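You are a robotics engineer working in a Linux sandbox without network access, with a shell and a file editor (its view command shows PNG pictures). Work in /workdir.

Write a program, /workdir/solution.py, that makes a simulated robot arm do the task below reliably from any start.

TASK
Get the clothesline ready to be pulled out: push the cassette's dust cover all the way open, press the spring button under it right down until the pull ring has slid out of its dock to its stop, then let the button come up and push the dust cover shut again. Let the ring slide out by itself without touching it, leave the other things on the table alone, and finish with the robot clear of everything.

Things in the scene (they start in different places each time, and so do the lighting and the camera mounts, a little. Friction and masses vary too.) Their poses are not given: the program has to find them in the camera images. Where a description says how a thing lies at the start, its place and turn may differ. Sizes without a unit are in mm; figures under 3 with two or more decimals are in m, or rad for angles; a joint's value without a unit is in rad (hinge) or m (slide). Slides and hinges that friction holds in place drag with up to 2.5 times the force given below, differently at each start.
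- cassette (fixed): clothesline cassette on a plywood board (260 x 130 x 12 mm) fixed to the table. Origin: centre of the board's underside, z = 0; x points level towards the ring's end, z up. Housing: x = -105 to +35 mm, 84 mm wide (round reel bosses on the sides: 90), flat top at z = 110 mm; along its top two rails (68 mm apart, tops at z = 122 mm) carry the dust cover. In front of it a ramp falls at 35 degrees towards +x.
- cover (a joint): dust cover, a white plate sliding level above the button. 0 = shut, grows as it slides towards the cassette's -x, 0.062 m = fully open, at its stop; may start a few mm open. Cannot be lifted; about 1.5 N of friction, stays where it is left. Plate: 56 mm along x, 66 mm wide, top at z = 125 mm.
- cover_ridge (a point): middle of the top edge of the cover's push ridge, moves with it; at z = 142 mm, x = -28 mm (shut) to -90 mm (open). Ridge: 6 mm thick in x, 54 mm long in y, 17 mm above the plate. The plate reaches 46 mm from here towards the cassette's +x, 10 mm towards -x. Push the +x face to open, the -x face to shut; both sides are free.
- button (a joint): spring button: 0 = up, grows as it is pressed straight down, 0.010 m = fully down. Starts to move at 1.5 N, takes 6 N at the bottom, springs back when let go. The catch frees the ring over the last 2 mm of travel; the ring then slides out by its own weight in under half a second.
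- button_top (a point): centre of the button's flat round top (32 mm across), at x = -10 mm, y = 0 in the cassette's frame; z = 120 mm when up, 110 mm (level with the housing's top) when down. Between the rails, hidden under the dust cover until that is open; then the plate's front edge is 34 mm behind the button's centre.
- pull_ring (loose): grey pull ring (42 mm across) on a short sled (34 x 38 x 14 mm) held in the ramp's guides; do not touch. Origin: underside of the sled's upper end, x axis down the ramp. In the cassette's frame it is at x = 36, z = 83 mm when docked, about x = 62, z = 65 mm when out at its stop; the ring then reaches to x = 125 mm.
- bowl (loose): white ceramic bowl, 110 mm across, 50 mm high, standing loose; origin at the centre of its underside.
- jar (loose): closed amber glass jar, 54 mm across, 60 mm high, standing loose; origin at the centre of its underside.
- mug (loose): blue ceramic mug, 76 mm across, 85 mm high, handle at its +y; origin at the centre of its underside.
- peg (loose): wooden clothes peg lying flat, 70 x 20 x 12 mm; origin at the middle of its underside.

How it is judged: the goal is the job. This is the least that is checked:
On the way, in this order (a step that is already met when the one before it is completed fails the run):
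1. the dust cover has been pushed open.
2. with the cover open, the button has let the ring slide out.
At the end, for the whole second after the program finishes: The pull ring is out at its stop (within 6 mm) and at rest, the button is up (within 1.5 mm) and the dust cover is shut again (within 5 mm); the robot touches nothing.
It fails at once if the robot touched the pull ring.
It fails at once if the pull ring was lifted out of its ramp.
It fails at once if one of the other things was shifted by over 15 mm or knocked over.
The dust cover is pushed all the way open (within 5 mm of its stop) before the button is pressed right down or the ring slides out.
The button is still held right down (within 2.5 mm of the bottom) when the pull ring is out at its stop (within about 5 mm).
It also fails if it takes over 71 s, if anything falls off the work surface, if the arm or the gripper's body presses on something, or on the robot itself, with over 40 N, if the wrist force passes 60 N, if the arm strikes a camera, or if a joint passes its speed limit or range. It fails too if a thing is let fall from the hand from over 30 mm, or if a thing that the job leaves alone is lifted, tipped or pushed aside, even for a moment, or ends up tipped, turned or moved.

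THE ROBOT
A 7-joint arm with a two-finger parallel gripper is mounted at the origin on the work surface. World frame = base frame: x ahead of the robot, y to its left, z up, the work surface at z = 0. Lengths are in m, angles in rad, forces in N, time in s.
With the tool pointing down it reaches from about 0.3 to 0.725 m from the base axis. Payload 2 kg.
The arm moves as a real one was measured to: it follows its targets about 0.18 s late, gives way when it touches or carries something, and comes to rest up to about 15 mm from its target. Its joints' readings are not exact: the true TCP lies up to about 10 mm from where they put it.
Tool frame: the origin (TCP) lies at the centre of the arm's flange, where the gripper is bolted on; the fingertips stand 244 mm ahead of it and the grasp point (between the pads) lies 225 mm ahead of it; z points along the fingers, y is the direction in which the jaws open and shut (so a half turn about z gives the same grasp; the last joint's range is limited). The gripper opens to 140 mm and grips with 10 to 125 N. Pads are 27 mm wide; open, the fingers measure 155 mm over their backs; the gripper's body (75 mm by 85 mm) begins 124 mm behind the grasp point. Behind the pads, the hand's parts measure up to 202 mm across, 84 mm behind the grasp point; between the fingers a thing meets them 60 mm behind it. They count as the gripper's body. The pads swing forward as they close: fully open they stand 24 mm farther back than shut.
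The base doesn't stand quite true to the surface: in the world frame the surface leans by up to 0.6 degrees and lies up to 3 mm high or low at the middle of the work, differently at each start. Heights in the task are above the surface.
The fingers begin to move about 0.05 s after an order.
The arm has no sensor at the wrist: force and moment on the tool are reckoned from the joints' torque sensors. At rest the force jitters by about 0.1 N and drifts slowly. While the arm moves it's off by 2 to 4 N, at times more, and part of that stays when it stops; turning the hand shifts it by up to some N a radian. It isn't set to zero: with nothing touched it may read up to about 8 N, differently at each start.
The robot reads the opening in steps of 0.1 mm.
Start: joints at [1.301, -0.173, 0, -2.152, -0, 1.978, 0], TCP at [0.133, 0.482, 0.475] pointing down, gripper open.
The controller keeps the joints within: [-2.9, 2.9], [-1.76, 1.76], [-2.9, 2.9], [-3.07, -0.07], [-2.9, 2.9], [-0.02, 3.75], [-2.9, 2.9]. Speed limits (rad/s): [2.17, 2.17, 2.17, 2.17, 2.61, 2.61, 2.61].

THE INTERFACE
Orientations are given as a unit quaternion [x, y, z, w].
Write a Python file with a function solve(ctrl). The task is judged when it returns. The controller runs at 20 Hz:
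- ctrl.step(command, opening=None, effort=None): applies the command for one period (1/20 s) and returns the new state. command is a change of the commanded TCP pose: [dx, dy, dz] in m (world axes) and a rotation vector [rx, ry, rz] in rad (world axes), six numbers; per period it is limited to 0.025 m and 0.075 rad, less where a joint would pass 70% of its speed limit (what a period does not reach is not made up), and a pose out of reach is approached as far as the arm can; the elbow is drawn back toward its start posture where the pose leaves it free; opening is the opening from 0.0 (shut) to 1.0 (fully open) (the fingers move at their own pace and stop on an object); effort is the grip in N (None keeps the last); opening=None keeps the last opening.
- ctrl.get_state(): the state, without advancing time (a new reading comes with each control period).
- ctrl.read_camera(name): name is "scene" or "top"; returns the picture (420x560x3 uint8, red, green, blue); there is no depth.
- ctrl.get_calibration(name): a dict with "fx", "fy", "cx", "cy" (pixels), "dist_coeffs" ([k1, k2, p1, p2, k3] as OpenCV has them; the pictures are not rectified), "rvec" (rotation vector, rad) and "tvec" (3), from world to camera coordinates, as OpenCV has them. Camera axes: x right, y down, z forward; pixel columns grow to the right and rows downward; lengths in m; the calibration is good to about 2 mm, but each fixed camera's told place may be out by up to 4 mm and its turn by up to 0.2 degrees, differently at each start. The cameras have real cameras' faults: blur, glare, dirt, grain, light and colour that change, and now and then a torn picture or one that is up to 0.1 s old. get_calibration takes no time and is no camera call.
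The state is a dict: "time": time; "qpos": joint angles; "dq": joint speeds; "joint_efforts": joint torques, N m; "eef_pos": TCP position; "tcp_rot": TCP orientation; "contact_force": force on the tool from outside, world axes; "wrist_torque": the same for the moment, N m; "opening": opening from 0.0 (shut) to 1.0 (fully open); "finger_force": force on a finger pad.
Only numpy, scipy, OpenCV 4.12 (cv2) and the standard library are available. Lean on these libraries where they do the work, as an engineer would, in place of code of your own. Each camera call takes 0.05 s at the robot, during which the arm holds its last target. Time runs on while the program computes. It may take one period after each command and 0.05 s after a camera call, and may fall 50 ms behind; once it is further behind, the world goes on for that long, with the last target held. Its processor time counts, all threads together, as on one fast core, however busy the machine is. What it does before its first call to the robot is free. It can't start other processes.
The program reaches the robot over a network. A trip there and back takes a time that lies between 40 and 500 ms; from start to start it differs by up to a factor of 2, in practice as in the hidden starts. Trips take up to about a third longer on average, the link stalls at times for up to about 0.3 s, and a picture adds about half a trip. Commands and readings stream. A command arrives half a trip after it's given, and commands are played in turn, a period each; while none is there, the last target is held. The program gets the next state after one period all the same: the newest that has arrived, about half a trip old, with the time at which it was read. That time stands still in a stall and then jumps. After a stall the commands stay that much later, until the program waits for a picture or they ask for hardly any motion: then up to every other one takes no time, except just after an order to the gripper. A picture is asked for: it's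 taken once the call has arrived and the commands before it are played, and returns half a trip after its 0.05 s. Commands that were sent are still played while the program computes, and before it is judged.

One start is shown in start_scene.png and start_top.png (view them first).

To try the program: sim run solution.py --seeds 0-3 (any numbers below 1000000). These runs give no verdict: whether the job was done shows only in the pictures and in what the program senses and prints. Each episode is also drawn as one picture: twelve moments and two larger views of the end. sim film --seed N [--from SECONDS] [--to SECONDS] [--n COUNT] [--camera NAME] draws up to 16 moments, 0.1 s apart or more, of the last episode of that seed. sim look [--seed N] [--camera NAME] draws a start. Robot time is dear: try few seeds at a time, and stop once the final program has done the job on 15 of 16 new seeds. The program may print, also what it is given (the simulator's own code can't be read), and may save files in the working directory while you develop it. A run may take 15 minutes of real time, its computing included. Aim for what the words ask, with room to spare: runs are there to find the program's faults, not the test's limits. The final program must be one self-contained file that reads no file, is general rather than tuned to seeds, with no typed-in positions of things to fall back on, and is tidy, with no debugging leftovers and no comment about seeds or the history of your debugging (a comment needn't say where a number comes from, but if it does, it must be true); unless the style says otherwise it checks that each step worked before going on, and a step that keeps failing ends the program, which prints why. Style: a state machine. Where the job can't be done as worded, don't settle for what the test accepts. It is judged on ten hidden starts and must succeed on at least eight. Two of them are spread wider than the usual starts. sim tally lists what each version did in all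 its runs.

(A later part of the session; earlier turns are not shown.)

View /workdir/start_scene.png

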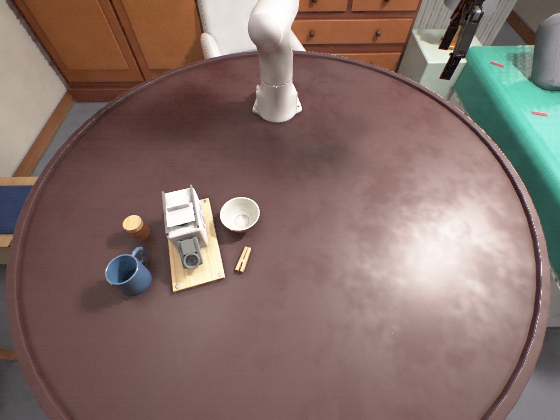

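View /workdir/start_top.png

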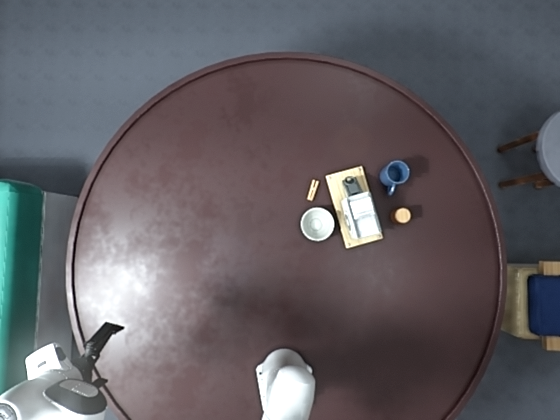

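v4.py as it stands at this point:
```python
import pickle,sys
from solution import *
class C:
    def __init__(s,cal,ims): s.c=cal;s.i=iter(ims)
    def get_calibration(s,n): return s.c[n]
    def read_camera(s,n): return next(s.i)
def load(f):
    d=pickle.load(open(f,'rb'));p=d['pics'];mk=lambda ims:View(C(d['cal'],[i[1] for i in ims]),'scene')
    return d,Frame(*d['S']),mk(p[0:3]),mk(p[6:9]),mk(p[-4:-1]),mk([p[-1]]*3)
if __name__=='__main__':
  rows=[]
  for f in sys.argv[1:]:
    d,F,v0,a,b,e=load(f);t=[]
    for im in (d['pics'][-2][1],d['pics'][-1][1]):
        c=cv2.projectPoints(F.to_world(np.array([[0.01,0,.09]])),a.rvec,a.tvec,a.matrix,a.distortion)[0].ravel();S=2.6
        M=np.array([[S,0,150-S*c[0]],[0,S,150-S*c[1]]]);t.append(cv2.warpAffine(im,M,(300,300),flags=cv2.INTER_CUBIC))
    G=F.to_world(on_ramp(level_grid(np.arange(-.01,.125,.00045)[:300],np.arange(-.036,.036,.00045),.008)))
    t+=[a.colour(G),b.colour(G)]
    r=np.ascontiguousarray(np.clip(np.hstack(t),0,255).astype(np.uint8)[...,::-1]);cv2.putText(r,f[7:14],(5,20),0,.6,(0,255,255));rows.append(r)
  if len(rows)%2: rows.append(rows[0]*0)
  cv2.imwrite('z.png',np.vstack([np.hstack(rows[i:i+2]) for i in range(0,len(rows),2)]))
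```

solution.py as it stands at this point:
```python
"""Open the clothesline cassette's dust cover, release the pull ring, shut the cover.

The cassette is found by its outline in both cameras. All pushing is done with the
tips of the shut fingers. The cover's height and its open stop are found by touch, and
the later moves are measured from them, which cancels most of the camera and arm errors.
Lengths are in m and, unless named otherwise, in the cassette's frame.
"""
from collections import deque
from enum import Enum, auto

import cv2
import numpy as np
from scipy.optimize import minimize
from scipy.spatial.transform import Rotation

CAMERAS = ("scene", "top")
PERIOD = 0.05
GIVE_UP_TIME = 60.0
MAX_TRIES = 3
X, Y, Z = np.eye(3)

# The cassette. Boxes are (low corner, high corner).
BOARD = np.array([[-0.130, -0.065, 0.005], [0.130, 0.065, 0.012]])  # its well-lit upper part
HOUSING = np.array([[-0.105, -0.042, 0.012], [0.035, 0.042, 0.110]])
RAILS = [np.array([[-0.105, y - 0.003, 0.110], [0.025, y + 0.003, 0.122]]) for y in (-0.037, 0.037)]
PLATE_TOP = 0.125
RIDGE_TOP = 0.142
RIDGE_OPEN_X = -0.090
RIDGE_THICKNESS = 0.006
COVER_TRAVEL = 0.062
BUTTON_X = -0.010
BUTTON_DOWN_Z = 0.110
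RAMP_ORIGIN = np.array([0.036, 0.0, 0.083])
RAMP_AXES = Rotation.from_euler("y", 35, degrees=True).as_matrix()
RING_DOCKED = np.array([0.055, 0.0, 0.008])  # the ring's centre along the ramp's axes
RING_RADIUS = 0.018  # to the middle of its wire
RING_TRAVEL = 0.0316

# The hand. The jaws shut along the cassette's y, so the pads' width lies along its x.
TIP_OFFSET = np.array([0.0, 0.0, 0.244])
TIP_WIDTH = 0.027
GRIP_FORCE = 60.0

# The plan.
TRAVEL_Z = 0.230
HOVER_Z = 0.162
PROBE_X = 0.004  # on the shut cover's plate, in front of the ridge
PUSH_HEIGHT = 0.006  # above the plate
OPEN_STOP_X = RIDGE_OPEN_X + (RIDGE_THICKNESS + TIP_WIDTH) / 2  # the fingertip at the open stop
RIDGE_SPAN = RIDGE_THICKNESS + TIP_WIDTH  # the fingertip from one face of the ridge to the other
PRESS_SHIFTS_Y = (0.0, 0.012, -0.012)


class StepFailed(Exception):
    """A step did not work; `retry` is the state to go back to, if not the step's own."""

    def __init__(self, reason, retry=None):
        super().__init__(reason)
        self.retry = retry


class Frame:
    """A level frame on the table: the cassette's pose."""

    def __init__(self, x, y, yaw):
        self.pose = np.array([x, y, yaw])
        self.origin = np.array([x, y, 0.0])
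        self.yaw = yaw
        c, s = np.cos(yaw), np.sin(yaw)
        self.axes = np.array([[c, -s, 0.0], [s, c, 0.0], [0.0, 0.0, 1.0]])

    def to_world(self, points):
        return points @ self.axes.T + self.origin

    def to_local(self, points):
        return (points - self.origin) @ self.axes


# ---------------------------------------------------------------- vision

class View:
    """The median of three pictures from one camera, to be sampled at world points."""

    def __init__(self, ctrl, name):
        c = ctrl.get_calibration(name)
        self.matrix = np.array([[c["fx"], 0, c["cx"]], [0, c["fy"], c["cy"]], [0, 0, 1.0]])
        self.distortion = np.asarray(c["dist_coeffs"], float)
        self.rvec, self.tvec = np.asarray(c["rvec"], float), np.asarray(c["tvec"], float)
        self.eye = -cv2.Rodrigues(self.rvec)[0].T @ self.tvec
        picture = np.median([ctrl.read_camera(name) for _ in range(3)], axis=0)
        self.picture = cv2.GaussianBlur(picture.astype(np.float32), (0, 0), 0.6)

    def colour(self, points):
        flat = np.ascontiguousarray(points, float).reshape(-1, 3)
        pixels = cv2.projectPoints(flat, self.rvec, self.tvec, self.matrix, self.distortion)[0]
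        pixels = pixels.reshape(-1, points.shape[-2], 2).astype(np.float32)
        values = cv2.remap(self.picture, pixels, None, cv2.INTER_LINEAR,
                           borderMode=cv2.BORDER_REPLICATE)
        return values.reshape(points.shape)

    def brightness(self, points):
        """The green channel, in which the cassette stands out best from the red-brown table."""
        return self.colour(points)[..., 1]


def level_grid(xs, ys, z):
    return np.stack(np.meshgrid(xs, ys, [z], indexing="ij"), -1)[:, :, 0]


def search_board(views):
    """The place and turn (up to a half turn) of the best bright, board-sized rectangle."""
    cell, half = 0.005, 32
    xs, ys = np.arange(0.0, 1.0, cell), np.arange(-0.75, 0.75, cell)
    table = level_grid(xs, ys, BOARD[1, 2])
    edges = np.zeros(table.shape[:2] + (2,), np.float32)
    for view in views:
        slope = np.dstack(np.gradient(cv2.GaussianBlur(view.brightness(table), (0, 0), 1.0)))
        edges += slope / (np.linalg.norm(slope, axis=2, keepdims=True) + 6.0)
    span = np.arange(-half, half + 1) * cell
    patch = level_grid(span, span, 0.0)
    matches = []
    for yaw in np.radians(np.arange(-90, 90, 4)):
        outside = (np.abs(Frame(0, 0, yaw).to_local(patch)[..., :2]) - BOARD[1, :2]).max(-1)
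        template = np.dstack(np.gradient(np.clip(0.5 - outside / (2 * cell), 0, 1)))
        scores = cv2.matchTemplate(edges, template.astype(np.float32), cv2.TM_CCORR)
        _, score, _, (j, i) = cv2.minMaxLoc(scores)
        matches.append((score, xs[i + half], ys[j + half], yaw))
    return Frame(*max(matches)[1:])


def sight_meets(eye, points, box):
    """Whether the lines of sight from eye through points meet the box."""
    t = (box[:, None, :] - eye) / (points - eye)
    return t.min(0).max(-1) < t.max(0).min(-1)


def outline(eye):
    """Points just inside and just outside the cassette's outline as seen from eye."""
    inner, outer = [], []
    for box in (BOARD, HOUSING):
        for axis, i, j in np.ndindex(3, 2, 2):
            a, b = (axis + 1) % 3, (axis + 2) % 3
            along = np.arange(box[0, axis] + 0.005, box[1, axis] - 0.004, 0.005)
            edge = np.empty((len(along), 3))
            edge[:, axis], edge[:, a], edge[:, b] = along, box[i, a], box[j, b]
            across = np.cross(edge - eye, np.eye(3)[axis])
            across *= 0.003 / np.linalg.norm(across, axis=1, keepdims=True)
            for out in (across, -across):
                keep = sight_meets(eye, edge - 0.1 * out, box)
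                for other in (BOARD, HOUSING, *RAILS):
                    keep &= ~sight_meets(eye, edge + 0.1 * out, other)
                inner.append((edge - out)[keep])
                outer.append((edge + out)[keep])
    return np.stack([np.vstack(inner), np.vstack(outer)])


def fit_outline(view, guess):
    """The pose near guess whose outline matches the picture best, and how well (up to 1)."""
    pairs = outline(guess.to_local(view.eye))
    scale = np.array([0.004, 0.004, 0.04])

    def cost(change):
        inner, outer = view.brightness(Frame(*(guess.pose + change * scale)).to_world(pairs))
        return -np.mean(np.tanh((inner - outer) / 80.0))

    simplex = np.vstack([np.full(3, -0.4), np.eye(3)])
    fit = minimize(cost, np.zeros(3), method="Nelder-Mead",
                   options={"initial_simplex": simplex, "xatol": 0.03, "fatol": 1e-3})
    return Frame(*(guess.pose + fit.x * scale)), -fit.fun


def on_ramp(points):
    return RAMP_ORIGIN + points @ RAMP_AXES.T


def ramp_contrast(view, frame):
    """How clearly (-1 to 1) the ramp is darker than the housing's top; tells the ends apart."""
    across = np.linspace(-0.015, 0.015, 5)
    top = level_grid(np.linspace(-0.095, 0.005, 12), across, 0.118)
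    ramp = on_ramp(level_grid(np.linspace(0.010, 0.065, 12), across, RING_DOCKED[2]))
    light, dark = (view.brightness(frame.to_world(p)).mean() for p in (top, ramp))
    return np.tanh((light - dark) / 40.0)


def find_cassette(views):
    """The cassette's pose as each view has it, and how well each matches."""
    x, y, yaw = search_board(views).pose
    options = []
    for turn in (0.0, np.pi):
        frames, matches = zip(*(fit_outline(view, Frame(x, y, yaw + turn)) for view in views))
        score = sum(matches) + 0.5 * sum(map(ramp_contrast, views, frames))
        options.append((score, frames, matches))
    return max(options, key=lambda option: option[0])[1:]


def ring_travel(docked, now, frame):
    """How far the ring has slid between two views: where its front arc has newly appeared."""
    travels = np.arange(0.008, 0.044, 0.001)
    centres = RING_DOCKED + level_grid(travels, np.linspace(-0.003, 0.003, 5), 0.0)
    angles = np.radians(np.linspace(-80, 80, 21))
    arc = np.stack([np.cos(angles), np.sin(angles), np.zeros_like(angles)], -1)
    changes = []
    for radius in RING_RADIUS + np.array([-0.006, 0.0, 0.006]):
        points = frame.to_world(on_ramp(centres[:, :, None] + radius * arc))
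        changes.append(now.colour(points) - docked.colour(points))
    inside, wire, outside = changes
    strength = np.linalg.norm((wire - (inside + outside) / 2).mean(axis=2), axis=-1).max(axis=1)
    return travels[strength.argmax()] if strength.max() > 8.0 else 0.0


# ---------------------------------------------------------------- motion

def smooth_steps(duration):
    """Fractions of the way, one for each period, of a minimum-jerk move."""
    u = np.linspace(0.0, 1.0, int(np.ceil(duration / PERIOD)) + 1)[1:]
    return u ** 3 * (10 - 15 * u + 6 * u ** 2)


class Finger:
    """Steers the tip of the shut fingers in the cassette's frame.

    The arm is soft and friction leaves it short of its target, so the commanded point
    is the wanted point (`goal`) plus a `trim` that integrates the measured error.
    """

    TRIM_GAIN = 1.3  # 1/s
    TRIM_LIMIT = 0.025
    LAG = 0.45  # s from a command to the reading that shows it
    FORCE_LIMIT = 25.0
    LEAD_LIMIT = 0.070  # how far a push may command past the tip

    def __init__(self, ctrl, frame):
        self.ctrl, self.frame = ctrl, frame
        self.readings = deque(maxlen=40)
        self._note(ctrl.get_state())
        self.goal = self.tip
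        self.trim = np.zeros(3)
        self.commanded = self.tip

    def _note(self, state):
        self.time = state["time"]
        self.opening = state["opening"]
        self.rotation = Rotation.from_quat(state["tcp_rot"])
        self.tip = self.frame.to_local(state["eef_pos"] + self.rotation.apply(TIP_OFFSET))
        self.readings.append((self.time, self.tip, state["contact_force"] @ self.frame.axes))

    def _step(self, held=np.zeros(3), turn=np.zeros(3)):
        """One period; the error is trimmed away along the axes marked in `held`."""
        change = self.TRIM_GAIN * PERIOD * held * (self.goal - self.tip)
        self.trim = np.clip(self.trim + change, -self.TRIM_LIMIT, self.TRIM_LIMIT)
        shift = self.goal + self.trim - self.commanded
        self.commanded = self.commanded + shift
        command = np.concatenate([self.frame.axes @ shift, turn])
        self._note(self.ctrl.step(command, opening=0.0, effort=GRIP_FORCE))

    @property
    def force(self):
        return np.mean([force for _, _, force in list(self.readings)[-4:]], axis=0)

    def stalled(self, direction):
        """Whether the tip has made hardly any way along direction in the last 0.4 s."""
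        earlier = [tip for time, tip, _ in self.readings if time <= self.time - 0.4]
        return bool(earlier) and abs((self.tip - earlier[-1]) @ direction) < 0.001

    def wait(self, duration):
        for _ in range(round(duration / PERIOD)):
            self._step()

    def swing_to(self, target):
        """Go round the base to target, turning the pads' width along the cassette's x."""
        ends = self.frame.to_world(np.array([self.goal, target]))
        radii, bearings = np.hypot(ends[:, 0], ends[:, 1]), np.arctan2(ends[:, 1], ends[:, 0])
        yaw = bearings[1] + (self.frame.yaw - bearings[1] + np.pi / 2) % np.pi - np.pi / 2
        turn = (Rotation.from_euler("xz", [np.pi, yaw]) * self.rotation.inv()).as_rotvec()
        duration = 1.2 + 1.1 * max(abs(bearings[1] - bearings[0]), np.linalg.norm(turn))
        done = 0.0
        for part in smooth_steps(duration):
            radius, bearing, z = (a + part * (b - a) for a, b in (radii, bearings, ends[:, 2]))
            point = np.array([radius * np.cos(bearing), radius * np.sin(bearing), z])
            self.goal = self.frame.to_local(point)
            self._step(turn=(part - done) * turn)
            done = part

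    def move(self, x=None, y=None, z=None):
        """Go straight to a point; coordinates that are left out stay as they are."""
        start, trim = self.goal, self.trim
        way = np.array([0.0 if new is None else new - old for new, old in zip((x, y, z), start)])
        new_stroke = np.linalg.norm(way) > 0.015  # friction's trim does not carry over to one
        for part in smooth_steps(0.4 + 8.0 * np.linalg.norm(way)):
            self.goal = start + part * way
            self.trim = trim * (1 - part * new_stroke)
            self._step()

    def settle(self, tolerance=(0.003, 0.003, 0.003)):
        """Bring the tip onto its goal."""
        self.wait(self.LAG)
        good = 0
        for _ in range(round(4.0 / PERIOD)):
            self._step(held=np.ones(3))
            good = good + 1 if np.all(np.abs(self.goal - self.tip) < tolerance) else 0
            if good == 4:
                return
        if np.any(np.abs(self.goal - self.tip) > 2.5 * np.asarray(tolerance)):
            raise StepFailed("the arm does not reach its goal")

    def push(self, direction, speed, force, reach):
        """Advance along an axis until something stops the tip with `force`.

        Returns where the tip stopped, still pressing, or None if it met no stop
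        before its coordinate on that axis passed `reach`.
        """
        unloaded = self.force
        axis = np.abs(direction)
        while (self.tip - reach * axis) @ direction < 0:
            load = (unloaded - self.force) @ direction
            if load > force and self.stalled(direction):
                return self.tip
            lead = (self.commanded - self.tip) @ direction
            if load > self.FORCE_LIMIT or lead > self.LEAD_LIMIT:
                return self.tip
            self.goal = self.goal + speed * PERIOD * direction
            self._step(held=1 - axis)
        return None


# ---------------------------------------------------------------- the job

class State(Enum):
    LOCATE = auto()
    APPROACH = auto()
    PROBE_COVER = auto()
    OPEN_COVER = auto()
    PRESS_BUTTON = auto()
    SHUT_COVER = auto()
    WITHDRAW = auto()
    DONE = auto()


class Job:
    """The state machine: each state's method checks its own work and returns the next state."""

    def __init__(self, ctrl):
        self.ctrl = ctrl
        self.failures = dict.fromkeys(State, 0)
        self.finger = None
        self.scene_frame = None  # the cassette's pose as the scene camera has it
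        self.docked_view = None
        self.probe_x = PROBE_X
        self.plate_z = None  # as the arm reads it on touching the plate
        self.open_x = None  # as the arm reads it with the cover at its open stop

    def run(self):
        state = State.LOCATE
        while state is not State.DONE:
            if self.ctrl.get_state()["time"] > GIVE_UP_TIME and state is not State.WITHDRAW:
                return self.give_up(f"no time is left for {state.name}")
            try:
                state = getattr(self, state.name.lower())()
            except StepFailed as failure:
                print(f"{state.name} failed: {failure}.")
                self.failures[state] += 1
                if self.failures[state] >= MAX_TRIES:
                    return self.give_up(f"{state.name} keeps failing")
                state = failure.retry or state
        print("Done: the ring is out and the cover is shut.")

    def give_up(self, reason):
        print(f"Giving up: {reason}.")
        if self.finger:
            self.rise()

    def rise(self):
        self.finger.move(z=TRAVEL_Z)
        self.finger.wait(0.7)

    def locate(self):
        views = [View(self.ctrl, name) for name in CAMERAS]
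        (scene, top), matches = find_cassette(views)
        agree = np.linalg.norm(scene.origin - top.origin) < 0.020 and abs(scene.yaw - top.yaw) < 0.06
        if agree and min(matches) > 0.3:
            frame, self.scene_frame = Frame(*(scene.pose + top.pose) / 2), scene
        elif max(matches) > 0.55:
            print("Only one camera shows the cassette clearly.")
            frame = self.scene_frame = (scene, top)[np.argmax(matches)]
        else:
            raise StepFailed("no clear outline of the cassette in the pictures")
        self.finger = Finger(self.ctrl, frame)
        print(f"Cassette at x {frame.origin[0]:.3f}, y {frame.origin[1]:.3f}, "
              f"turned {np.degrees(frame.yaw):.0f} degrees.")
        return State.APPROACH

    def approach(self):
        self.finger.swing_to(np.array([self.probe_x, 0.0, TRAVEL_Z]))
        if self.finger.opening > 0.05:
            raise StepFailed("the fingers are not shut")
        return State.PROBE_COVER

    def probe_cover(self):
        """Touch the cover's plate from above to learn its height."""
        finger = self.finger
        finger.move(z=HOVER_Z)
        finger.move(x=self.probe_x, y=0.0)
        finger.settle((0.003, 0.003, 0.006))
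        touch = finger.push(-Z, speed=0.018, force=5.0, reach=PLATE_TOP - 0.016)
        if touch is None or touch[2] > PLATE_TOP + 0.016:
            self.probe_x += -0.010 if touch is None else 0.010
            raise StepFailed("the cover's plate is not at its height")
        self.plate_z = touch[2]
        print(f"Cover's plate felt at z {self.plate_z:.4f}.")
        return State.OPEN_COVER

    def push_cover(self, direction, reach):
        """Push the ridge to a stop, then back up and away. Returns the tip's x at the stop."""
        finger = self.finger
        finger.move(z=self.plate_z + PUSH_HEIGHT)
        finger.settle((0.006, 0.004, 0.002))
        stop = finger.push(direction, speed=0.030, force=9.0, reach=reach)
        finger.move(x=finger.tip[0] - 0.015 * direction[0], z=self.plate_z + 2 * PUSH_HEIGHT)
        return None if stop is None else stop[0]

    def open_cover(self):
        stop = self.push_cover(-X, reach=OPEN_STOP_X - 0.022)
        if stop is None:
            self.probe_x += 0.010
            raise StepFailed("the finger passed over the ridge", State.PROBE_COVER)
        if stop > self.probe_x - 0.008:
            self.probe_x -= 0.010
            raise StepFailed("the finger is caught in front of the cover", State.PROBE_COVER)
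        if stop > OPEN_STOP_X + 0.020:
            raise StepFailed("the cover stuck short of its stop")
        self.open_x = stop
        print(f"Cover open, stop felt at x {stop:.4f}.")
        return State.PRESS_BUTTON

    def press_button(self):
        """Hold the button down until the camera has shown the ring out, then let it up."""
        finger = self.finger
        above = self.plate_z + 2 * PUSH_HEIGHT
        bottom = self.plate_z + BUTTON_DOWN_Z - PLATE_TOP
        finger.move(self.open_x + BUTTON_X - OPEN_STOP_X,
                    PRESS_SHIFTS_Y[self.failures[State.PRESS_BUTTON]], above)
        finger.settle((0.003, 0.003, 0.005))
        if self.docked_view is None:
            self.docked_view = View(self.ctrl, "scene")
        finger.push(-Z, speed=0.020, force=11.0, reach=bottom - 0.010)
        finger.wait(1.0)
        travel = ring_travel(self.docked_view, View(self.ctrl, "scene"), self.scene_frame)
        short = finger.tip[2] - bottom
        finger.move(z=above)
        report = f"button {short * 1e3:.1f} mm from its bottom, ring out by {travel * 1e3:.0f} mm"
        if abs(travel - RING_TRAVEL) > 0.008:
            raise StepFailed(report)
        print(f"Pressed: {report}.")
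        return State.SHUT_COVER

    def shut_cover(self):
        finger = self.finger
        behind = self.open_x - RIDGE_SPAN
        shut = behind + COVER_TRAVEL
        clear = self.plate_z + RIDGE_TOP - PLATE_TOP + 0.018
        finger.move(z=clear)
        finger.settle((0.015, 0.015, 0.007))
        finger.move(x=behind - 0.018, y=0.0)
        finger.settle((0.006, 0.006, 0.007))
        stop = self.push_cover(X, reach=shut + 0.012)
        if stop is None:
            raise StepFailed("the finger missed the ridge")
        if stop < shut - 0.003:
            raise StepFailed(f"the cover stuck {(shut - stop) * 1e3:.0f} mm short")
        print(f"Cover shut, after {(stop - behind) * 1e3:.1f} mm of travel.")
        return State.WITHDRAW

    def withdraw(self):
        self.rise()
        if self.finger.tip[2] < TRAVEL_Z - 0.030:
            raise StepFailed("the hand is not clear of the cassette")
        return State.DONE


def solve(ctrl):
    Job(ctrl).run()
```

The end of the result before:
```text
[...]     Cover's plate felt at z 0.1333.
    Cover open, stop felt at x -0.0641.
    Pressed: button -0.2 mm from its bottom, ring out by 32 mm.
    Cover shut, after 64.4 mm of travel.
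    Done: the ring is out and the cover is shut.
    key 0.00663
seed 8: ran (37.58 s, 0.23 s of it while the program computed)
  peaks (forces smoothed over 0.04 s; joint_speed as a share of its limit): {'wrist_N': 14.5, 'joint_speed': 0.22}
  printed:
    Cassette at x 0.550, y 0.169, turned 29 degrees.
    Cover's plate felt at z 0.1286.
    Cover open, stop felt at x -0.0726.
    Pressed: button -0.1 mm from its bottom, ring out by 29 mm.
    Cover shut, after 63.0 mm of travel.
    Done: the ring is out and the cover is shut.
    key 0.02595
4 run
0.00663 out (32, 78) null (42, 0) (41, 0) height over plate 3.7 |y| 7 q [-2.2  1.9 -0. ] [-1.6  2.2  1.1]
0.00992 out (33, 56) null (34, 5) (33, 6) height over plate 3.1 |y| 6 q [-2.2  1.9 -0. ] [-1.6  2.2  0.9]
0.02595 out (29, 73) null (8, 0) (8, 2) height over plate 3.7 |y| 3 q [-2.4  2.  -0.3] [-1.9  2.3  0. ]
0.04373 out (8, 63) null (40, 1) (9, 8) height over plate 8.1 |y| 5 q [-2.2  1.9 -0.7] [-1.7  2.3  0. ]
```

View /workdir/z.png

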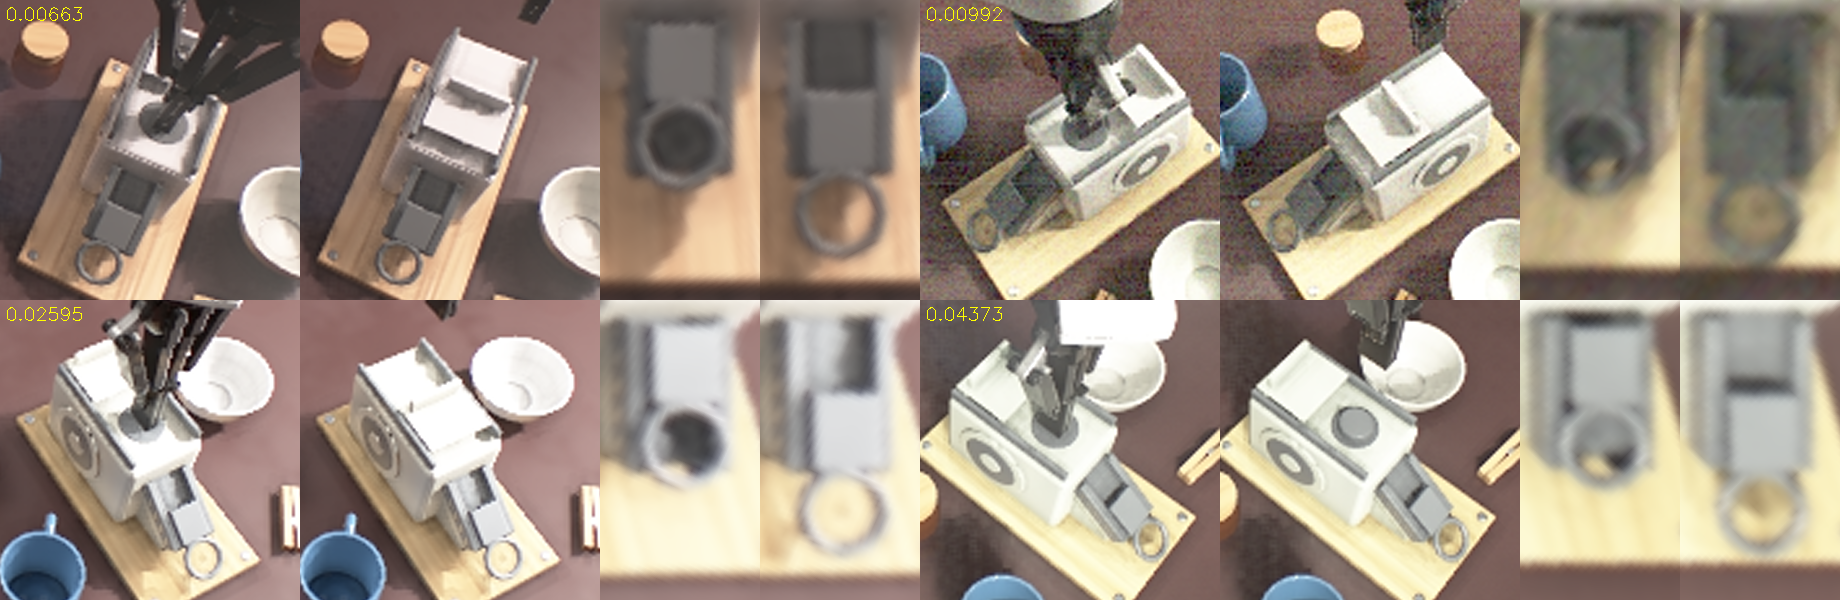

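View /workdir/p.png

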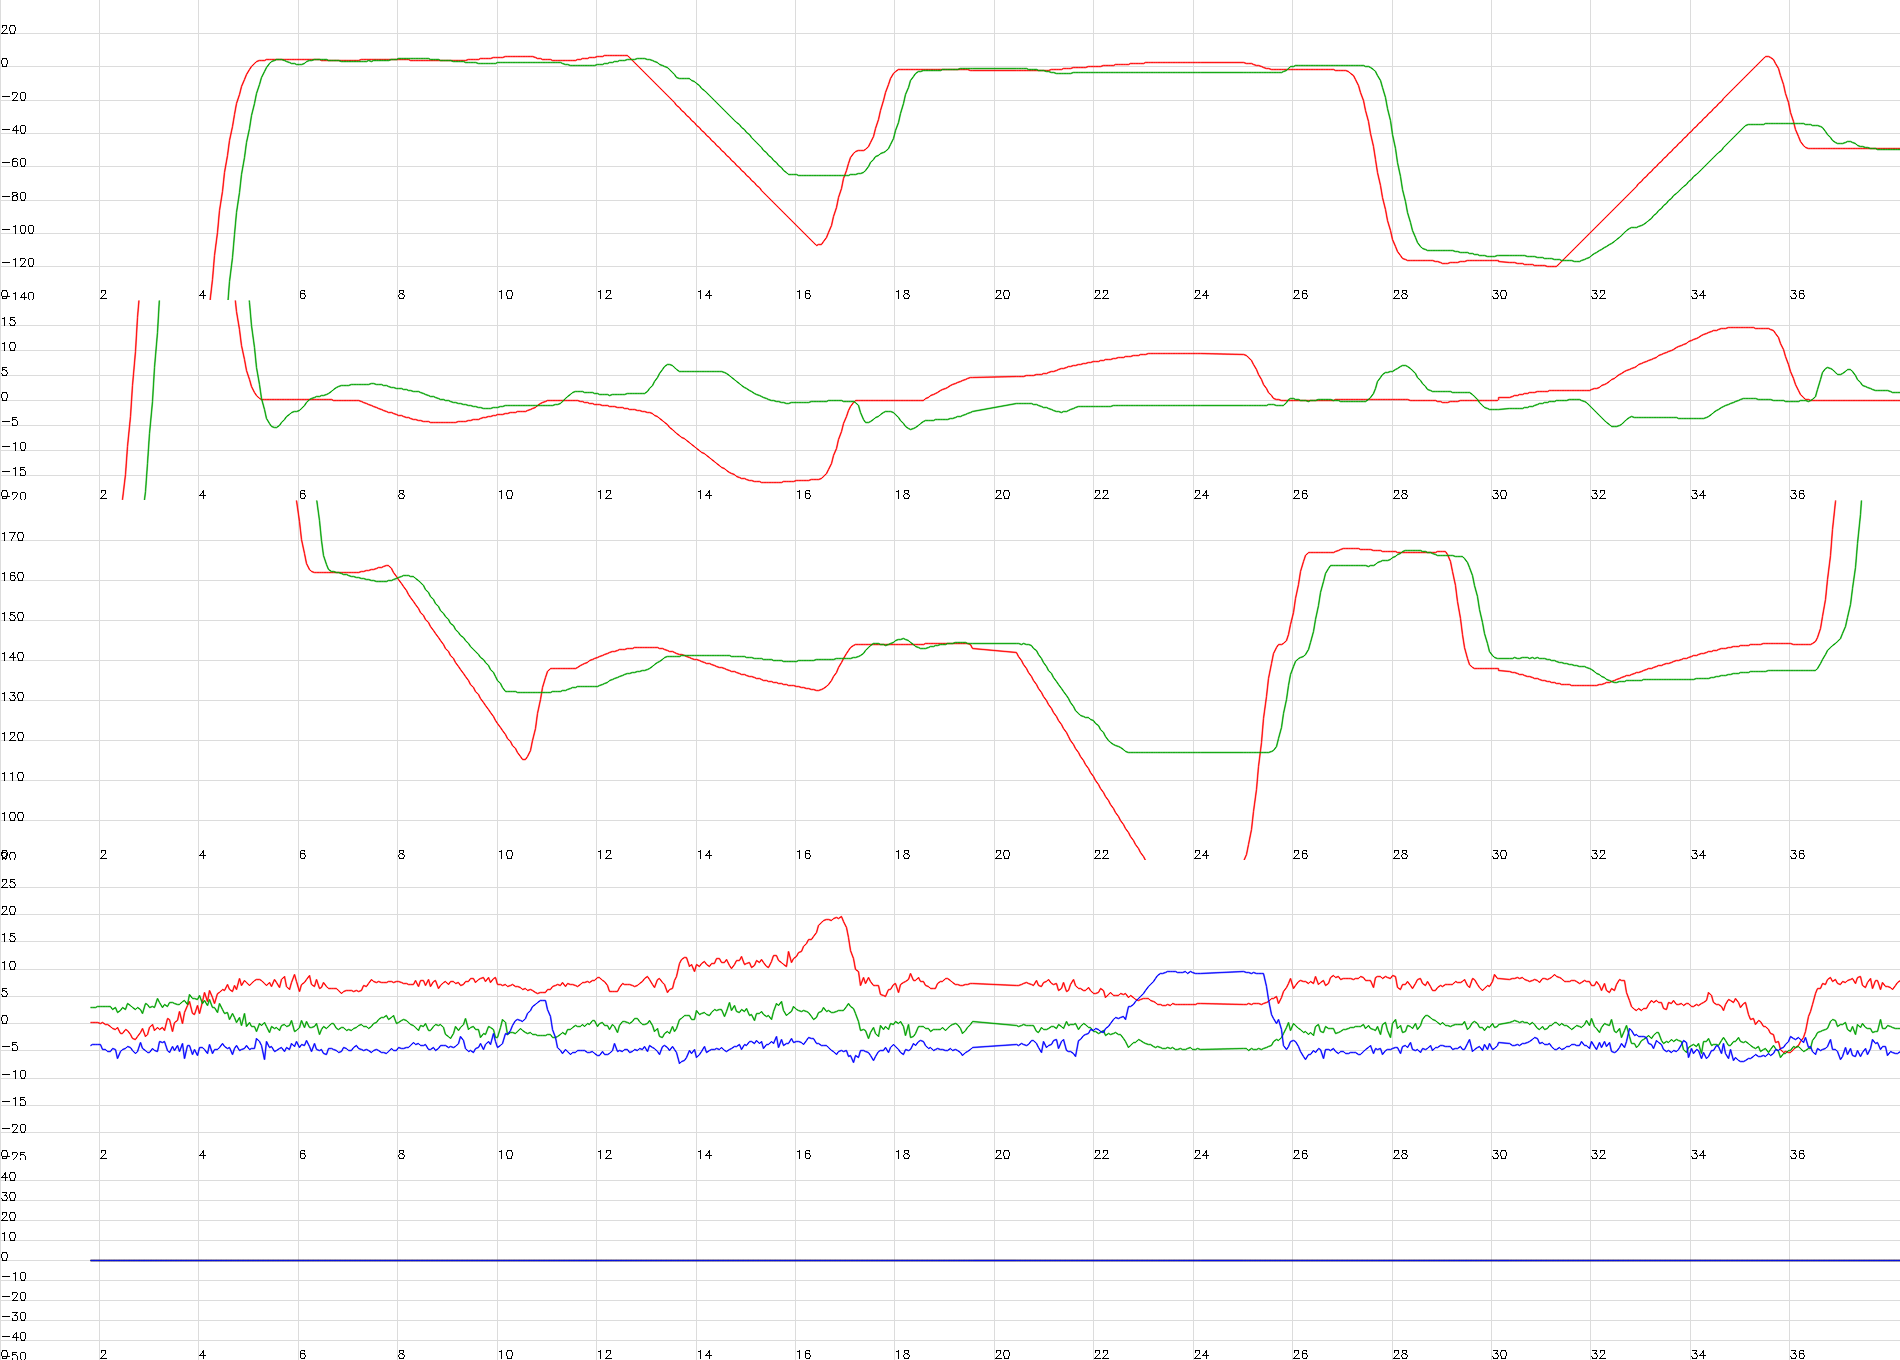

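```bash
cd /workdir; cat > t3.py <<'E'
import sys,glob,inspect,solution,re
from v4 import *
src=inspect.getsource(ring_travel);exec(src[:src.rindex("    return")]+"    return strength")
np.set_printoptions(linewidth=200)
for f in sys.argv[1:]:
    d,F,v0,a,b,e=load(f);print(f[-11:-4],ring_travel(a,b,F).astype(int),solution.ring_travel(a,b,F),solution.ring_travel(v0,a,F))
E
python t3.py old/r_* data/r_*
python - <<'E'
s=open('solution.py').read()
s=s.replace('''    """How far the ring has slid between two views: where its front arc has newly appeared."""
    travels = np.arange(0.008, 0.044, 0.001)''','''    """How far the ring has slid between two views: where its front arc has newly appeared.

    The search starts clear of the place the ring has left; 0 means that it was not found.
    """
    travels = np.arange(0.018, 0.044, 0.001)''').replace("strength.max() > 8.0","strength.max() > 12.0")
open('solution.py','w').write(s)
E
python t3.py old/r_* data/r_*
```

```text
0.00141 [19 17 17 15 12  9  5  2  3  5  5  5  7 12 18 28 39 48 52 54 51 44 33 19  6  5 12 17 19 19 17 15 13 12 10 10] 0.027000000000000017 0.0
0.00992 [13 20 25 27 27 24 21 16 11  6  4  3  3  5  9 15 23 30 36 41 45 48 51 53 54 55 54 49 37 22 23 29 32 34 32 28] 0.03300000000000002 0.04200000000000003
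0.02702 [21 17 13 10  6  5  4  6  8  8  7  7 12 20 27 31 32 30 23 21 23 26 30 40 50 58 59 50 37 25 13 11 12 13 14 14] 0.03400000000000002 0.008
0.03934 [20 20 18 16 17 17 17 17 16 15 15 15 14 14 15 17 20 23 26 32 41 48 52 52 44 34 37 39 35 30 24 20 19 17 15 13] 0.03100000000000002 0.0
0.00663 [12 12 12 10  8  7  5  3  1  2  4  4  6 11 15 20 25 30 33 38 42 52 63 72 78 75 65 50 34 28 28 25 21 18 17 15] 0.03200000000000002 0.0
0.00992 [13 22 26 28 29 27 25 20 14  8  5  5  5  5  9 14 20 26 32 37 41 46 50 53 56 56 54 49 36 21 25 31 34 37 35 33] 0.03300000000000002 0.0
0.02595 [16 16 14 14 13 11  9  7  6  5  5  6  8 10 14 20 28 40 53 63 70 73 71 64 53 39 23  9  9 16 21 22 22 20 16 12] 0.02900000000000002 0.0
0.04373 [63 56 47 37 27 15  5 10 17 24 27 29 27 21 11 13 26 41 52 57 56 50 42 31 20 13 17 22 25 26 26 24 21 17 13 10] 0.008 0.009000000000000001
0.00141 [ 5  5  7 12 18 28 39 48 52 54 51 44 33 19  6  5 12 17 19 19 17 15 13 12 10 10] 0.027000000000000007 0.0
0.00992 [ 4  3  3  5  9 15 23 30 36 41 45 48 51 53 54 55 54 49 37 22 23 29 32 34 32 28] 0.033000000000000015 0.0
0.02702 [ 7  7 12 20 27 31 32 30 23 21 23 26 30 40 50 58 59 50 37 25 13 11 12 13 14 14] 0.034000000000000016 0.0
0.03934 [15 15 14 14 15 17 20 23 26 32 41 48 52 52 44 34 37 39 35 30 24 20 19 17 15 13] 0.03100000000000001 0.0
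0.00663 [ 4  4  6 11 15 20 25 30 33 38 42 52 63 72 78 75 65 50 34 28 28 25 21 18 17 15] 0.032000000000000015 0.0
0.00992 [ 5  5  5  5  9 14 20 26 32 37 41 46 50 53 56 56 54 49 36 21 25 31 34 37 35 33] 0.033000000000000015 0.0
0.02595 [ 5  6  8 10 14 20 28 40 53 63 70 73 71 64 53 39 23  9  9 16 21 22 22 20 16 12] 0.02900000000000001 0.0
0.04373 [27 29 27 21 11 13 26 41 52 57 56 50 42 31 20 13 17 22 25 26 26 24 21 17 13 10] 0.027000000000000007 0.0
```

```bash
cd /workdir; python - <<'E'
s=open('solution.py').read()
def rep(a,b):
    global s
    assert s.count(a)==1,a
    s=s.replace(a,b)
rep("np.linspace(-80, 80, 21)","np.linspace(-60, 60, 21)")
rep('''        turn = (Rotation.from_euler("xz", [np.pi, yaw]) * self.rotation.inv()).as_rotvec()
        duration = 1.2 + 1.1 * max(abs(bearings[1] - bearings[0]), np.linalg.norm(turn))
''','''        pad_axis = self.rotation.apply(X)
        turn = yaw - np.arctan2(pad_axis[1], pad_axis[0])
        length = np.hypot(radii.max() * (bearings[1] - bearings[0]), radii[1] - radii[0])
        duration = max(2.5, length / 0.22, abs(turn) / 0.65)  # within the limits for one period
''')
rep("turn=(part - done) * turn)","turn=(part - done) * turn * Z)")
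open('solution.py','w').write(s)
E
python t3.py old/r_* data/r_*; sim run solution.py --seeds 100-107 | grep -v Cover.s
```

```text
0.00141 [19 17 13 11 17 22 32 44 52 55 51 41 28 13  5 15 21 24 23 20 16 12 10  9  7  6] 0.027000000000000007 0.0
0.00992 [10 12 11  9 10 16 22 29 34 37 40 43 46 49 50 52 49 44 29 15 22 30 37 39 35 29] 0.033000000000000015 0.0
0.02702 [13 12 16 27 37 43 45 42 32 22 26 25 25 33 45 56 58 48 34 21 11 15 16 15 13 11] 0.034000000000000016 0.0
0.03934 [10 12 14 16 20 24 28 33 37 37 40 49 56 56 45 28 30 31 30 27 26 24 19 15 12 11] 0.03100000000000001 0.0
0.00663 [19 19 19 18 19 25 30 35 38 42 44 47 57 67 75 72 60 41 21 30 32 29 25 19 15 10] 0.032000000000000015 0.0
0.00992 [ 8 11 12 11 12 18 24 28 33 36 40 43 47 50 53 54 50 44 29 18 24 33 40 42 40 35] 0.033000000000000015 0.0
0.02595 [14 16 17 16 11 15 18 23 36 48 60 66 63 52 38 22  8 12 20 25 25 22 19 15 11  8] 0.02900000000000001 0.0
0.04373 [37 35 32 24 11 13 30 48 61 66 64 57 46 31 18 12 21 27 30 32 30 26 22 17 13  9] 0.027000000000000007 0.0
seed 100: ran (38.52 s, 0.23 s of it while the program computed)
  peaks (forces smoothed over 0.04 s; joint_speed as a share of its limit): {'wrist_N': 17.24, 'joint_speed': 0.2}
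  printed:
    Cassette at x 0.534, y 0.066, turned -47 degrees.
    Cover open, stop felt at x -0.0676.
    Pressed: button -0.1 mm from its bottom, ring out by 35 mm.
    Done: the ring is out and the cover is shut.
seed 101: ran (39.18 s, 0.23 s of it while the program computed)
  peaks (forces smoothed over 0.04 s; joint_speed as a share of its limit): {'wrist_N': 13.43, 'joint_speed': 0.24}
  printed:
    Cassette at x 0.628, y -0.050, turned 9 degrees.
    Cover open, stop felt at x -0.0739.
    Pressed: button -0.1 mm from its bottom, ring out by 30 mm.
    Done: the ring is out and the cover is shut.
seed 102: ran (39.36 s, 0.22 s of it while the program computed)
  peaks (forces smoothed over 0.04 s; joint_speed as a share of its limit): {'wrist_N': 19.81, 'joint_speed': 0.24}
  printed:
    Cassette at x 0.467, y -0.057, turned -21 degrees.
    Cover open, stop felt at x -0.0682.
    Pressed: button -0.0 mm from its bottom, ring out by 24 mm.
    Done: the ring is out and the cover is shut.
seed 103: ran (40.63 s, 0.2 s of it while the program computed)
  peaks (forces smoothed over 0.04 s; joint_speed as a share of its limit): {'wrist_N': 16.41, 'joint_speed': 0.23}
  printed:
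    Cassette at x 0.492, y -0.208, turned 37 degrees.
    Cover open, stop felt at x -0.0824.
    Pressed: button -0.2 mm from its bottom, ring out by 25 mm.
    Done: the ring is out and the cover is shut.
seed 104: ran (41.55 s, 0.23 s of it while the program computed)
  peaks (forces smoothed over 0.04 s; joint_speed as a share of its limit): {'wrist_N': 15.79, 'joint_speed': 0.21}
  printed:
    Cassette at x 0.548, y 0.069, turned -38 degrees.
    Cover open, stop felt at x -0.0642.
    PRESS_BUTTON failed: button -0.0 mm from its bottom, ring out by 23 mm.
    PRESS_BUTTON failed: button 0.1 mm from its bottom, ring out by 23 mm.
    PRESS_BUTTON failed: button -0.0 mm from its bottom, ring out by 23 mm.
    Giving up: PRESS_BUTTON keeps failing.
seed 105: ran (39.02 s, 0.21 s of it while the program computed)
  peaks (forces smoothed over 0.04 s; joint_speed as a share of its limit): {'wrist_N': 15.25, 'joint_speed': 0.22}
  printed:
    Cassette at x 0.537, y 0.143, turned 1 degrees.
    Cover open, stop felt at x -0.0669.
    Pressed: button -0.0 mm from its bottom, ring out by 31 mm.
    Done: the ring is out and the cover is shut.
seed 106: ran (40.18 s, 0.22 s of it while the program computed)
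  peaks (forces smoothed over 0.04 s; joint_speed as a share of its limit): {'wrist_N': 15.26, 'joint_speed': 0.22}
  printed:
    Cassette at x 0.552, y -0.211, turned -3 degrees.
    Cover open, stop felt at x -0.0719.
    Pressed: button -0.2 mm from its bottom, ring out by 26 mm.
    Done: the ring is out and the cover is shut.
seed 107: ran (42.83 s, 0.23 s of it while the program computed)
  peaks (forces smoothed over 0.04 s; joint_speed as a share of its limit): {'wrist_N': 17.32, 'joint_speed': 0.22}
  printed:
    Cassette at x 0.626, y -0.100, turned 24 degrees.
    Cover open, stop felt at x -0.0752.
    Pressed: button -0.3 mm from its bottom, ring out by 30 mm.
    Done: the ring is out and the cover is shut.
seed 100 drawn, picture: /workdir/pics/film_28_100.png
seed 101 drawn, picture: /workdir/pics/film_28_101.png
seed 102 drawn, picture: /workdir/pics/film_28_102.png
seed 103 drawn, picture: /workdir/pics/film_28_103.png
seed 104 drawn, picture: /workdir/pics/film_28_104.png
seed 105 drawn, picture: /workdir/pics/film_28_105.png
seed 106 drawn, picture: /workdir/pics/film_28_106.png
seed 107 drawn, picture: /workdir/pics/film_28_107.png
8 run
```

```bash
cd /workdir; mv data/r_0.00992.pkl old/; mv data/r_* old/; cat solution.py wrap.txt > dev.py && sim run dev.py --seeds 102-104 | grep -E 'key|ring'; python v4.py data/r_*; python t3.py data/r_*
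```

View /workdir/z.png

```text
    Pressed: button -0.0 mm from its bottom, ring out by 24 mm.
    Done: the ring is out and the cover is shut.
    key 0.03778
    Pressed: button -0.2 mm from its bottom, ring out by 25 mm.
    Done: the ring is out and the cover is shut.
    key 0.00607
    PRESS_BUTTON failed: button -0.0 mm from its bottom, ring out by 23 mm.
    PRESS_BUTTON failed: button 0.1 mm from its bottom, ring out by 23 mm.
    PRESS_BUTTON failed: button -0.0 mm from its bottom, ring out by 23 mm.
    key 0.02354
0.00607 [13  8  5 15 29 41 47 52 49 42 27 13  5 10 15 18 18 16 13 10  8  8  7  6  6  5] 0.025000000000000005 0.0
0.02354 [ 7  7 16 25 31 34 32 25 23 29 31 28 21 18 25 31 34 34 31 25 18 13  8  8 13 17] 0.023000000000000003 0.0
0.03778 [12  7 15 26 36 44 45 43 40 37 37 40 40 39 35 25 17 19 21 25 27 24 19 13  9  7] 0.024000000000000004 0.0
```

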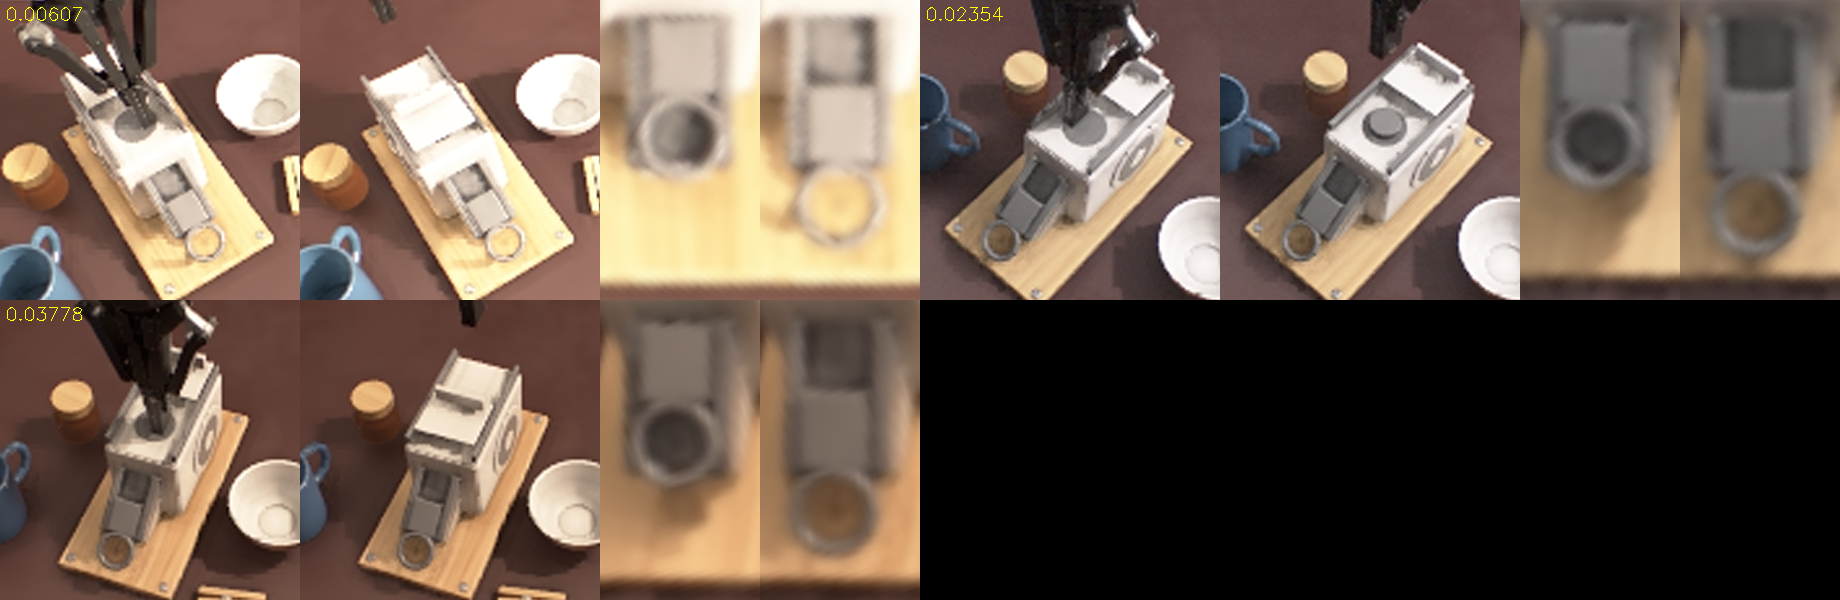

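```bash
cd /workdir; python - <<'E'
s=open('solution.py').read()
a=s.index("def ring_travel");b=s.index("# ---------------------------------------------------------------- motion")
s=s[:a]+'''def ring_yellowness(view, frame, slides):
    """Yellowness inside, on and outside the ring's front arc, were it at each of `slides`."""
    centres = RING_DOCKED + level_grid(slides, np.linspace(-0.004, 0.004, 5), 0.0)
    angles = np.radians(np.linspace(-60, 60, 21))
    arc = np.stack([np.cos(angles), np.sin(angles), np.zeros_like(angles)], -1)
    radii = RING_RADIUS + np.array([-0.006, 0.0, 0.006])
    points = np.array([centres[:, :, None] + radius * arc for radius in radii])
    red, _, blue = np.moveaxis(view.colour(frame.to_world(on_ramp(points))), -1, 0)
    return ((red - blue) / (red + blue + 20.0)).mean(axis=-1)


def ring_travel(docked, now, frame):
    """How far the ring has slid between two views; 0 if it does not show beyond the ramp.

    The ring is told from the board by colour, which shadows hardly change. Docked, it has
    the board only outside it; out, it overhangs the ramp and has the board inside it too.
    """
    starts = np.arange(-0.008, 0.008, 0.001)
    _, wire, outside = ring_yellowness(docked, frame, starts)
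    start = starts[(outside - wire).max(axis=1).argmax()]
    ends = np.arange(0.012, 0.044, 0.001)
    inside, wire, outside = ring_yellowness(now, frame, ends)
    strength = (np.minimum(inside, outside) - wire).max(axis=1)
    return ends[strength.argmax()] - start if strength.max() > 0.02 else 0.0


'''+s[b:]
open('solution.py','w').write(s)
E
cat > t3.py <<'E'
import sys,glob,inspect,solution,re
from v4 import *
src=inspect.getsource(ring_travel);exec(src[:src.rindex("    return")]+"    return round(start*1e3),round(ends[strength.argmax()]*1e3),round(float(strength.max()),3)")
for f in sys.argv[1:]:
    d,F,v0,a,b,e=load(f);print(f[-11:-4],ring_travel(a,b,F),'travel %.0f'%(1e3*solution.ring_travel(a,b,F)),'single',ring_travel(a,e,F),'null',ring_travel(a,a,F),ring_travel(a,v0,F))
E
python t3.py old/r_* data/r_*
```

```text
0.00141 (-4, 27, 0.038) travel 31 single (-4, 39, 0.027) null (-4, 35, 0.013) (-4, 34, 0.01)
0.00663 (-1, 30, 0.109) travel 31 single (-1, 30, 0.11) null (-1, 38, 0.005) (-1, 38, 0.004)
0.00992 (2, 32, 0.088) travel 30 single (2, 32, 0.092) null (2, 33, 0.007) (2, 33, 0.02)
0.02595 (-1, 29, 0.066) travel 30 single (-1, 29, 0.061) null (-1, 27, 0.003) (-1, 28, 0.002)
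0.02702 (0, 29, 0.113) travel 29 single (0, 29, 0.115) null (0, 38, 0.008) (0, 39, 0.004)
0.03934 (-1, 28, 0.082) travel 29 single (-1, 29, 0.074) null (-1, 32, 0.017) (-1, 32, 0.02)
0.04373 (0, 30, 0.098) travel 30 single (0, 30, 0.103) null (0, 29, 0.01) (0, 28, 0.007)
0.00607 (-4, 26, 0.083) travel 30 single (-4, 26, 0.074) null (-4, 42, 0.025) (-4, 40, 0.016)
0.02354 (-1, 29, 0.134) travel 30 single (-1, 29, 0.13) null (-1, 36, 0.001) (-1, 36, -0.001)
0.03778 (-2, 28, 0.109) travel 30 single (-2, 28, 0.11) null (-2, 37, 0.014) (-2, 37, 0.013)
```

```bash
cd /workdir; cat > t5.py <<'E'
import sys,glob,copy,solution
from v4 import *
D=[load(f) for f in sorted(glob.glob('old/r_*')+glob.glob('data/r_*'))]
rng=np.random.default_rng(0)
def deg(v,g,bl,n):
    v=copy.copy(v);p=v.picture*g
    if bl:p=cv2.GaussianBlur(p,(0,0),bl)
    v.picture=np.clip(p+cv2.GaussianBlur(rng.normal(0,n,p.shape),(0,0),.6),0,255).astype(np.float32);return v
def yel(view,frame,slides,k,lo):
    centres = RING_DOCKED + level_grid(slides, np.linspace(-0.004, 0.004, 5), 0.0)
    angles = np.radians(np.linspace(-70, 70, 21))
    arc = np.stack([np.cos(angles), np.sin(angles), np.zeros_like(angles)], -1)
    points = np.array([centres[:, :, None] + r * arc for r in RING_RADIUS + np.array([-0.006, 0.0, 0.006])])
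    r,_,b = np.moveaxis(view.colour(frame.to_world(on_ramp(points))), -1, 0)
    return ((r-b)/(r+b+20)+k*np.clip((r-lo)/(255-lo),0,1)).mean(-1)
def tr(a,b,F,k,lo):
    st=np.arange(-.008,.008,.001);_,w,o=yel(a,F,st,k,lo);s=st[(o-w).max(1).argmax()]
    en=np.arange(.012,.044,.001);i,w,o=yel(b,F,en,k,lo)-yel(a,F,en,k,lo);S=(np.minimum(i,o)-w).max(1)
    return round((en[S.argmax()]-s)*1e3),S.max()
for k,lo in((0,200),(.15,200),(.3,200),(.2,150),(.2,0)):
  print(k,lo)
  for g,bl,n in((1,0,2),(.5,0,6),(1.2,0,3),(1.4,0,3),(1,.9,5)):
    o=[tr(deg(a,g,bl,n),deg(b,g,bl,n),F,k,lo) for d,F,v0,a,b,e in D];z=[tr(deg(a,g,bl,n),deg(a,g*1.05,bl,n),F,k,lo)[1] for d,F,v0,a,b,e in D]
    print('  ',g,bl,n,[t for t,_ in o],'weakest',np.sort([s for _,s in o])[:3].round(3),'null %.3f'%max(z))
E
python t5.py
```

```text
0 200
   1 0 2 [30, 28, 29, 31, 31, 30, 30, 29, 29, 30] weakest [0.043 0.067 0.081] null 0.006
   0.5 0 6 [27, 28, 28, 28, 30, 32, 30, 29, 28, 30] weakest [0.036 0.058 0.063] null 0.030
   1.2 0 3 [31, 29, 28, 25, 30, 29, 33, 29, 28, 30] weakest [0.017 0.019 0.028] null 0.010
   1.4 0 3 [31, 27, 28, 24, 31, 29, 35, 29, 27, 45] weakest [0.008 0.009 0.012] null 0.010
   1 0.9 5 [28, 28, 28, 32, 30, 29, 30, 29, 28, 30] weakest [0.025 0.041 0.042] null 0.017
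0.15 200
   1 0 2 [30, 29, 30, 30, 30, 30, 29, 29, 29, 28] weakest [0.104 0.11  0.111] null 0.009
   0.5 0 6 [28, 29, 30, 30, 29, 30, 31, 29, 29, 30] weakest [0.026 0.053 0.068] null 0.039
   1.2 0 3 [30, 29, 29, 23, 30, 25, 31, 28, 27, 29] weakest [0.023 0.053 0.057] null 0.010
   1.4 0 3 [32, 28, 27, 26, 30, 26, 22, 27, 28, 20] weakest [0.005 0.006 0.014] null 0.009
   1 0.9 5 [30, 29, 32, 30, 29, 28, 29, 29, 27, 26] weakest [0.058 0.062 0.078] null 0.023
0.3 200
   1 0 2 [30, 30, 32, 29, 29, 29, 29, 30, 24, 27] weakest [0.1   0.109 0.131] null 0.014
   0.5 0 6 [30, 29, 27, 33, 31, 29, 31, 31, 30, 29] weakest [0.053 0.057 0.076] null 0.040
   1.2 0 3 [30, 29, 30, 31, 29, 23, 37, 28, 26, 29] weakest [0.04  0.061 0.109] null 0.025
   1.4 0 3 [35, 29, 24, 25, 29, 25, 30, 25, 29, 30] weakest [0.014 0.015 0.019] null 0.015
   1 0.9 5 [29, 28, 31, 29, 27, 24, 29, 30, 22, 25] weakest [0.072 0.073 0.091] null 0.021
0.2 150
   1 0 2 [29, 29, 29, 30, 30, 26, 31, 29, 27, 29] weakest [0.114 0.117 0.123] null 0.010
   0.5 0 6 [30, 28, 28, 31, 30, 31, 31, 29, 28, 30] weakest [0.035 0.062 0.073] null 0.030
   1.2 0 3 [32, 29, 27, 23, 30, 27, 31, 26, 28, 30] weakest [0.023 0.045 0.051] null 0.014
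   1.4 0 3 [35, 26, 25, 25, 30, 28, 34, 26, 29, 41] weakest [0.007 0.01  0.011] null 0.009
   1 0.9 5 [30, 29, 29, 31, 29, 25, 31, 28, 24, 28] weakest [0.076 0.077 0.078] null 0.013
0.2 0
   1 0 2 [29, 28, 28, 32, 30, 29, 31, 28, 28, 29] weakest [0.071 0.092 0.096] null 0.008
   0.5 0 6 [31, 27, 27, 31, 30, 27, 32, 30, 29, 30] weakest [0.061 0.078 0.096] null 0.040
   1.2 0 3 [35, 28, 27, 23, 29, 28, 31, 27, 28, 29] weakest [0.018 0.03  0.046] null 0.010
   1.4 0 3 [31, 27, 25, 25, 30, 29, 35, 28, 27, 21] weakest [0.007 0.009 0.012] null 0.010
   1 0.9 5 [30, 29, 27, 32, 30, 29, 32, 29, 28, 29] weakest [0.046 0.056 0.056] null 0.013
```

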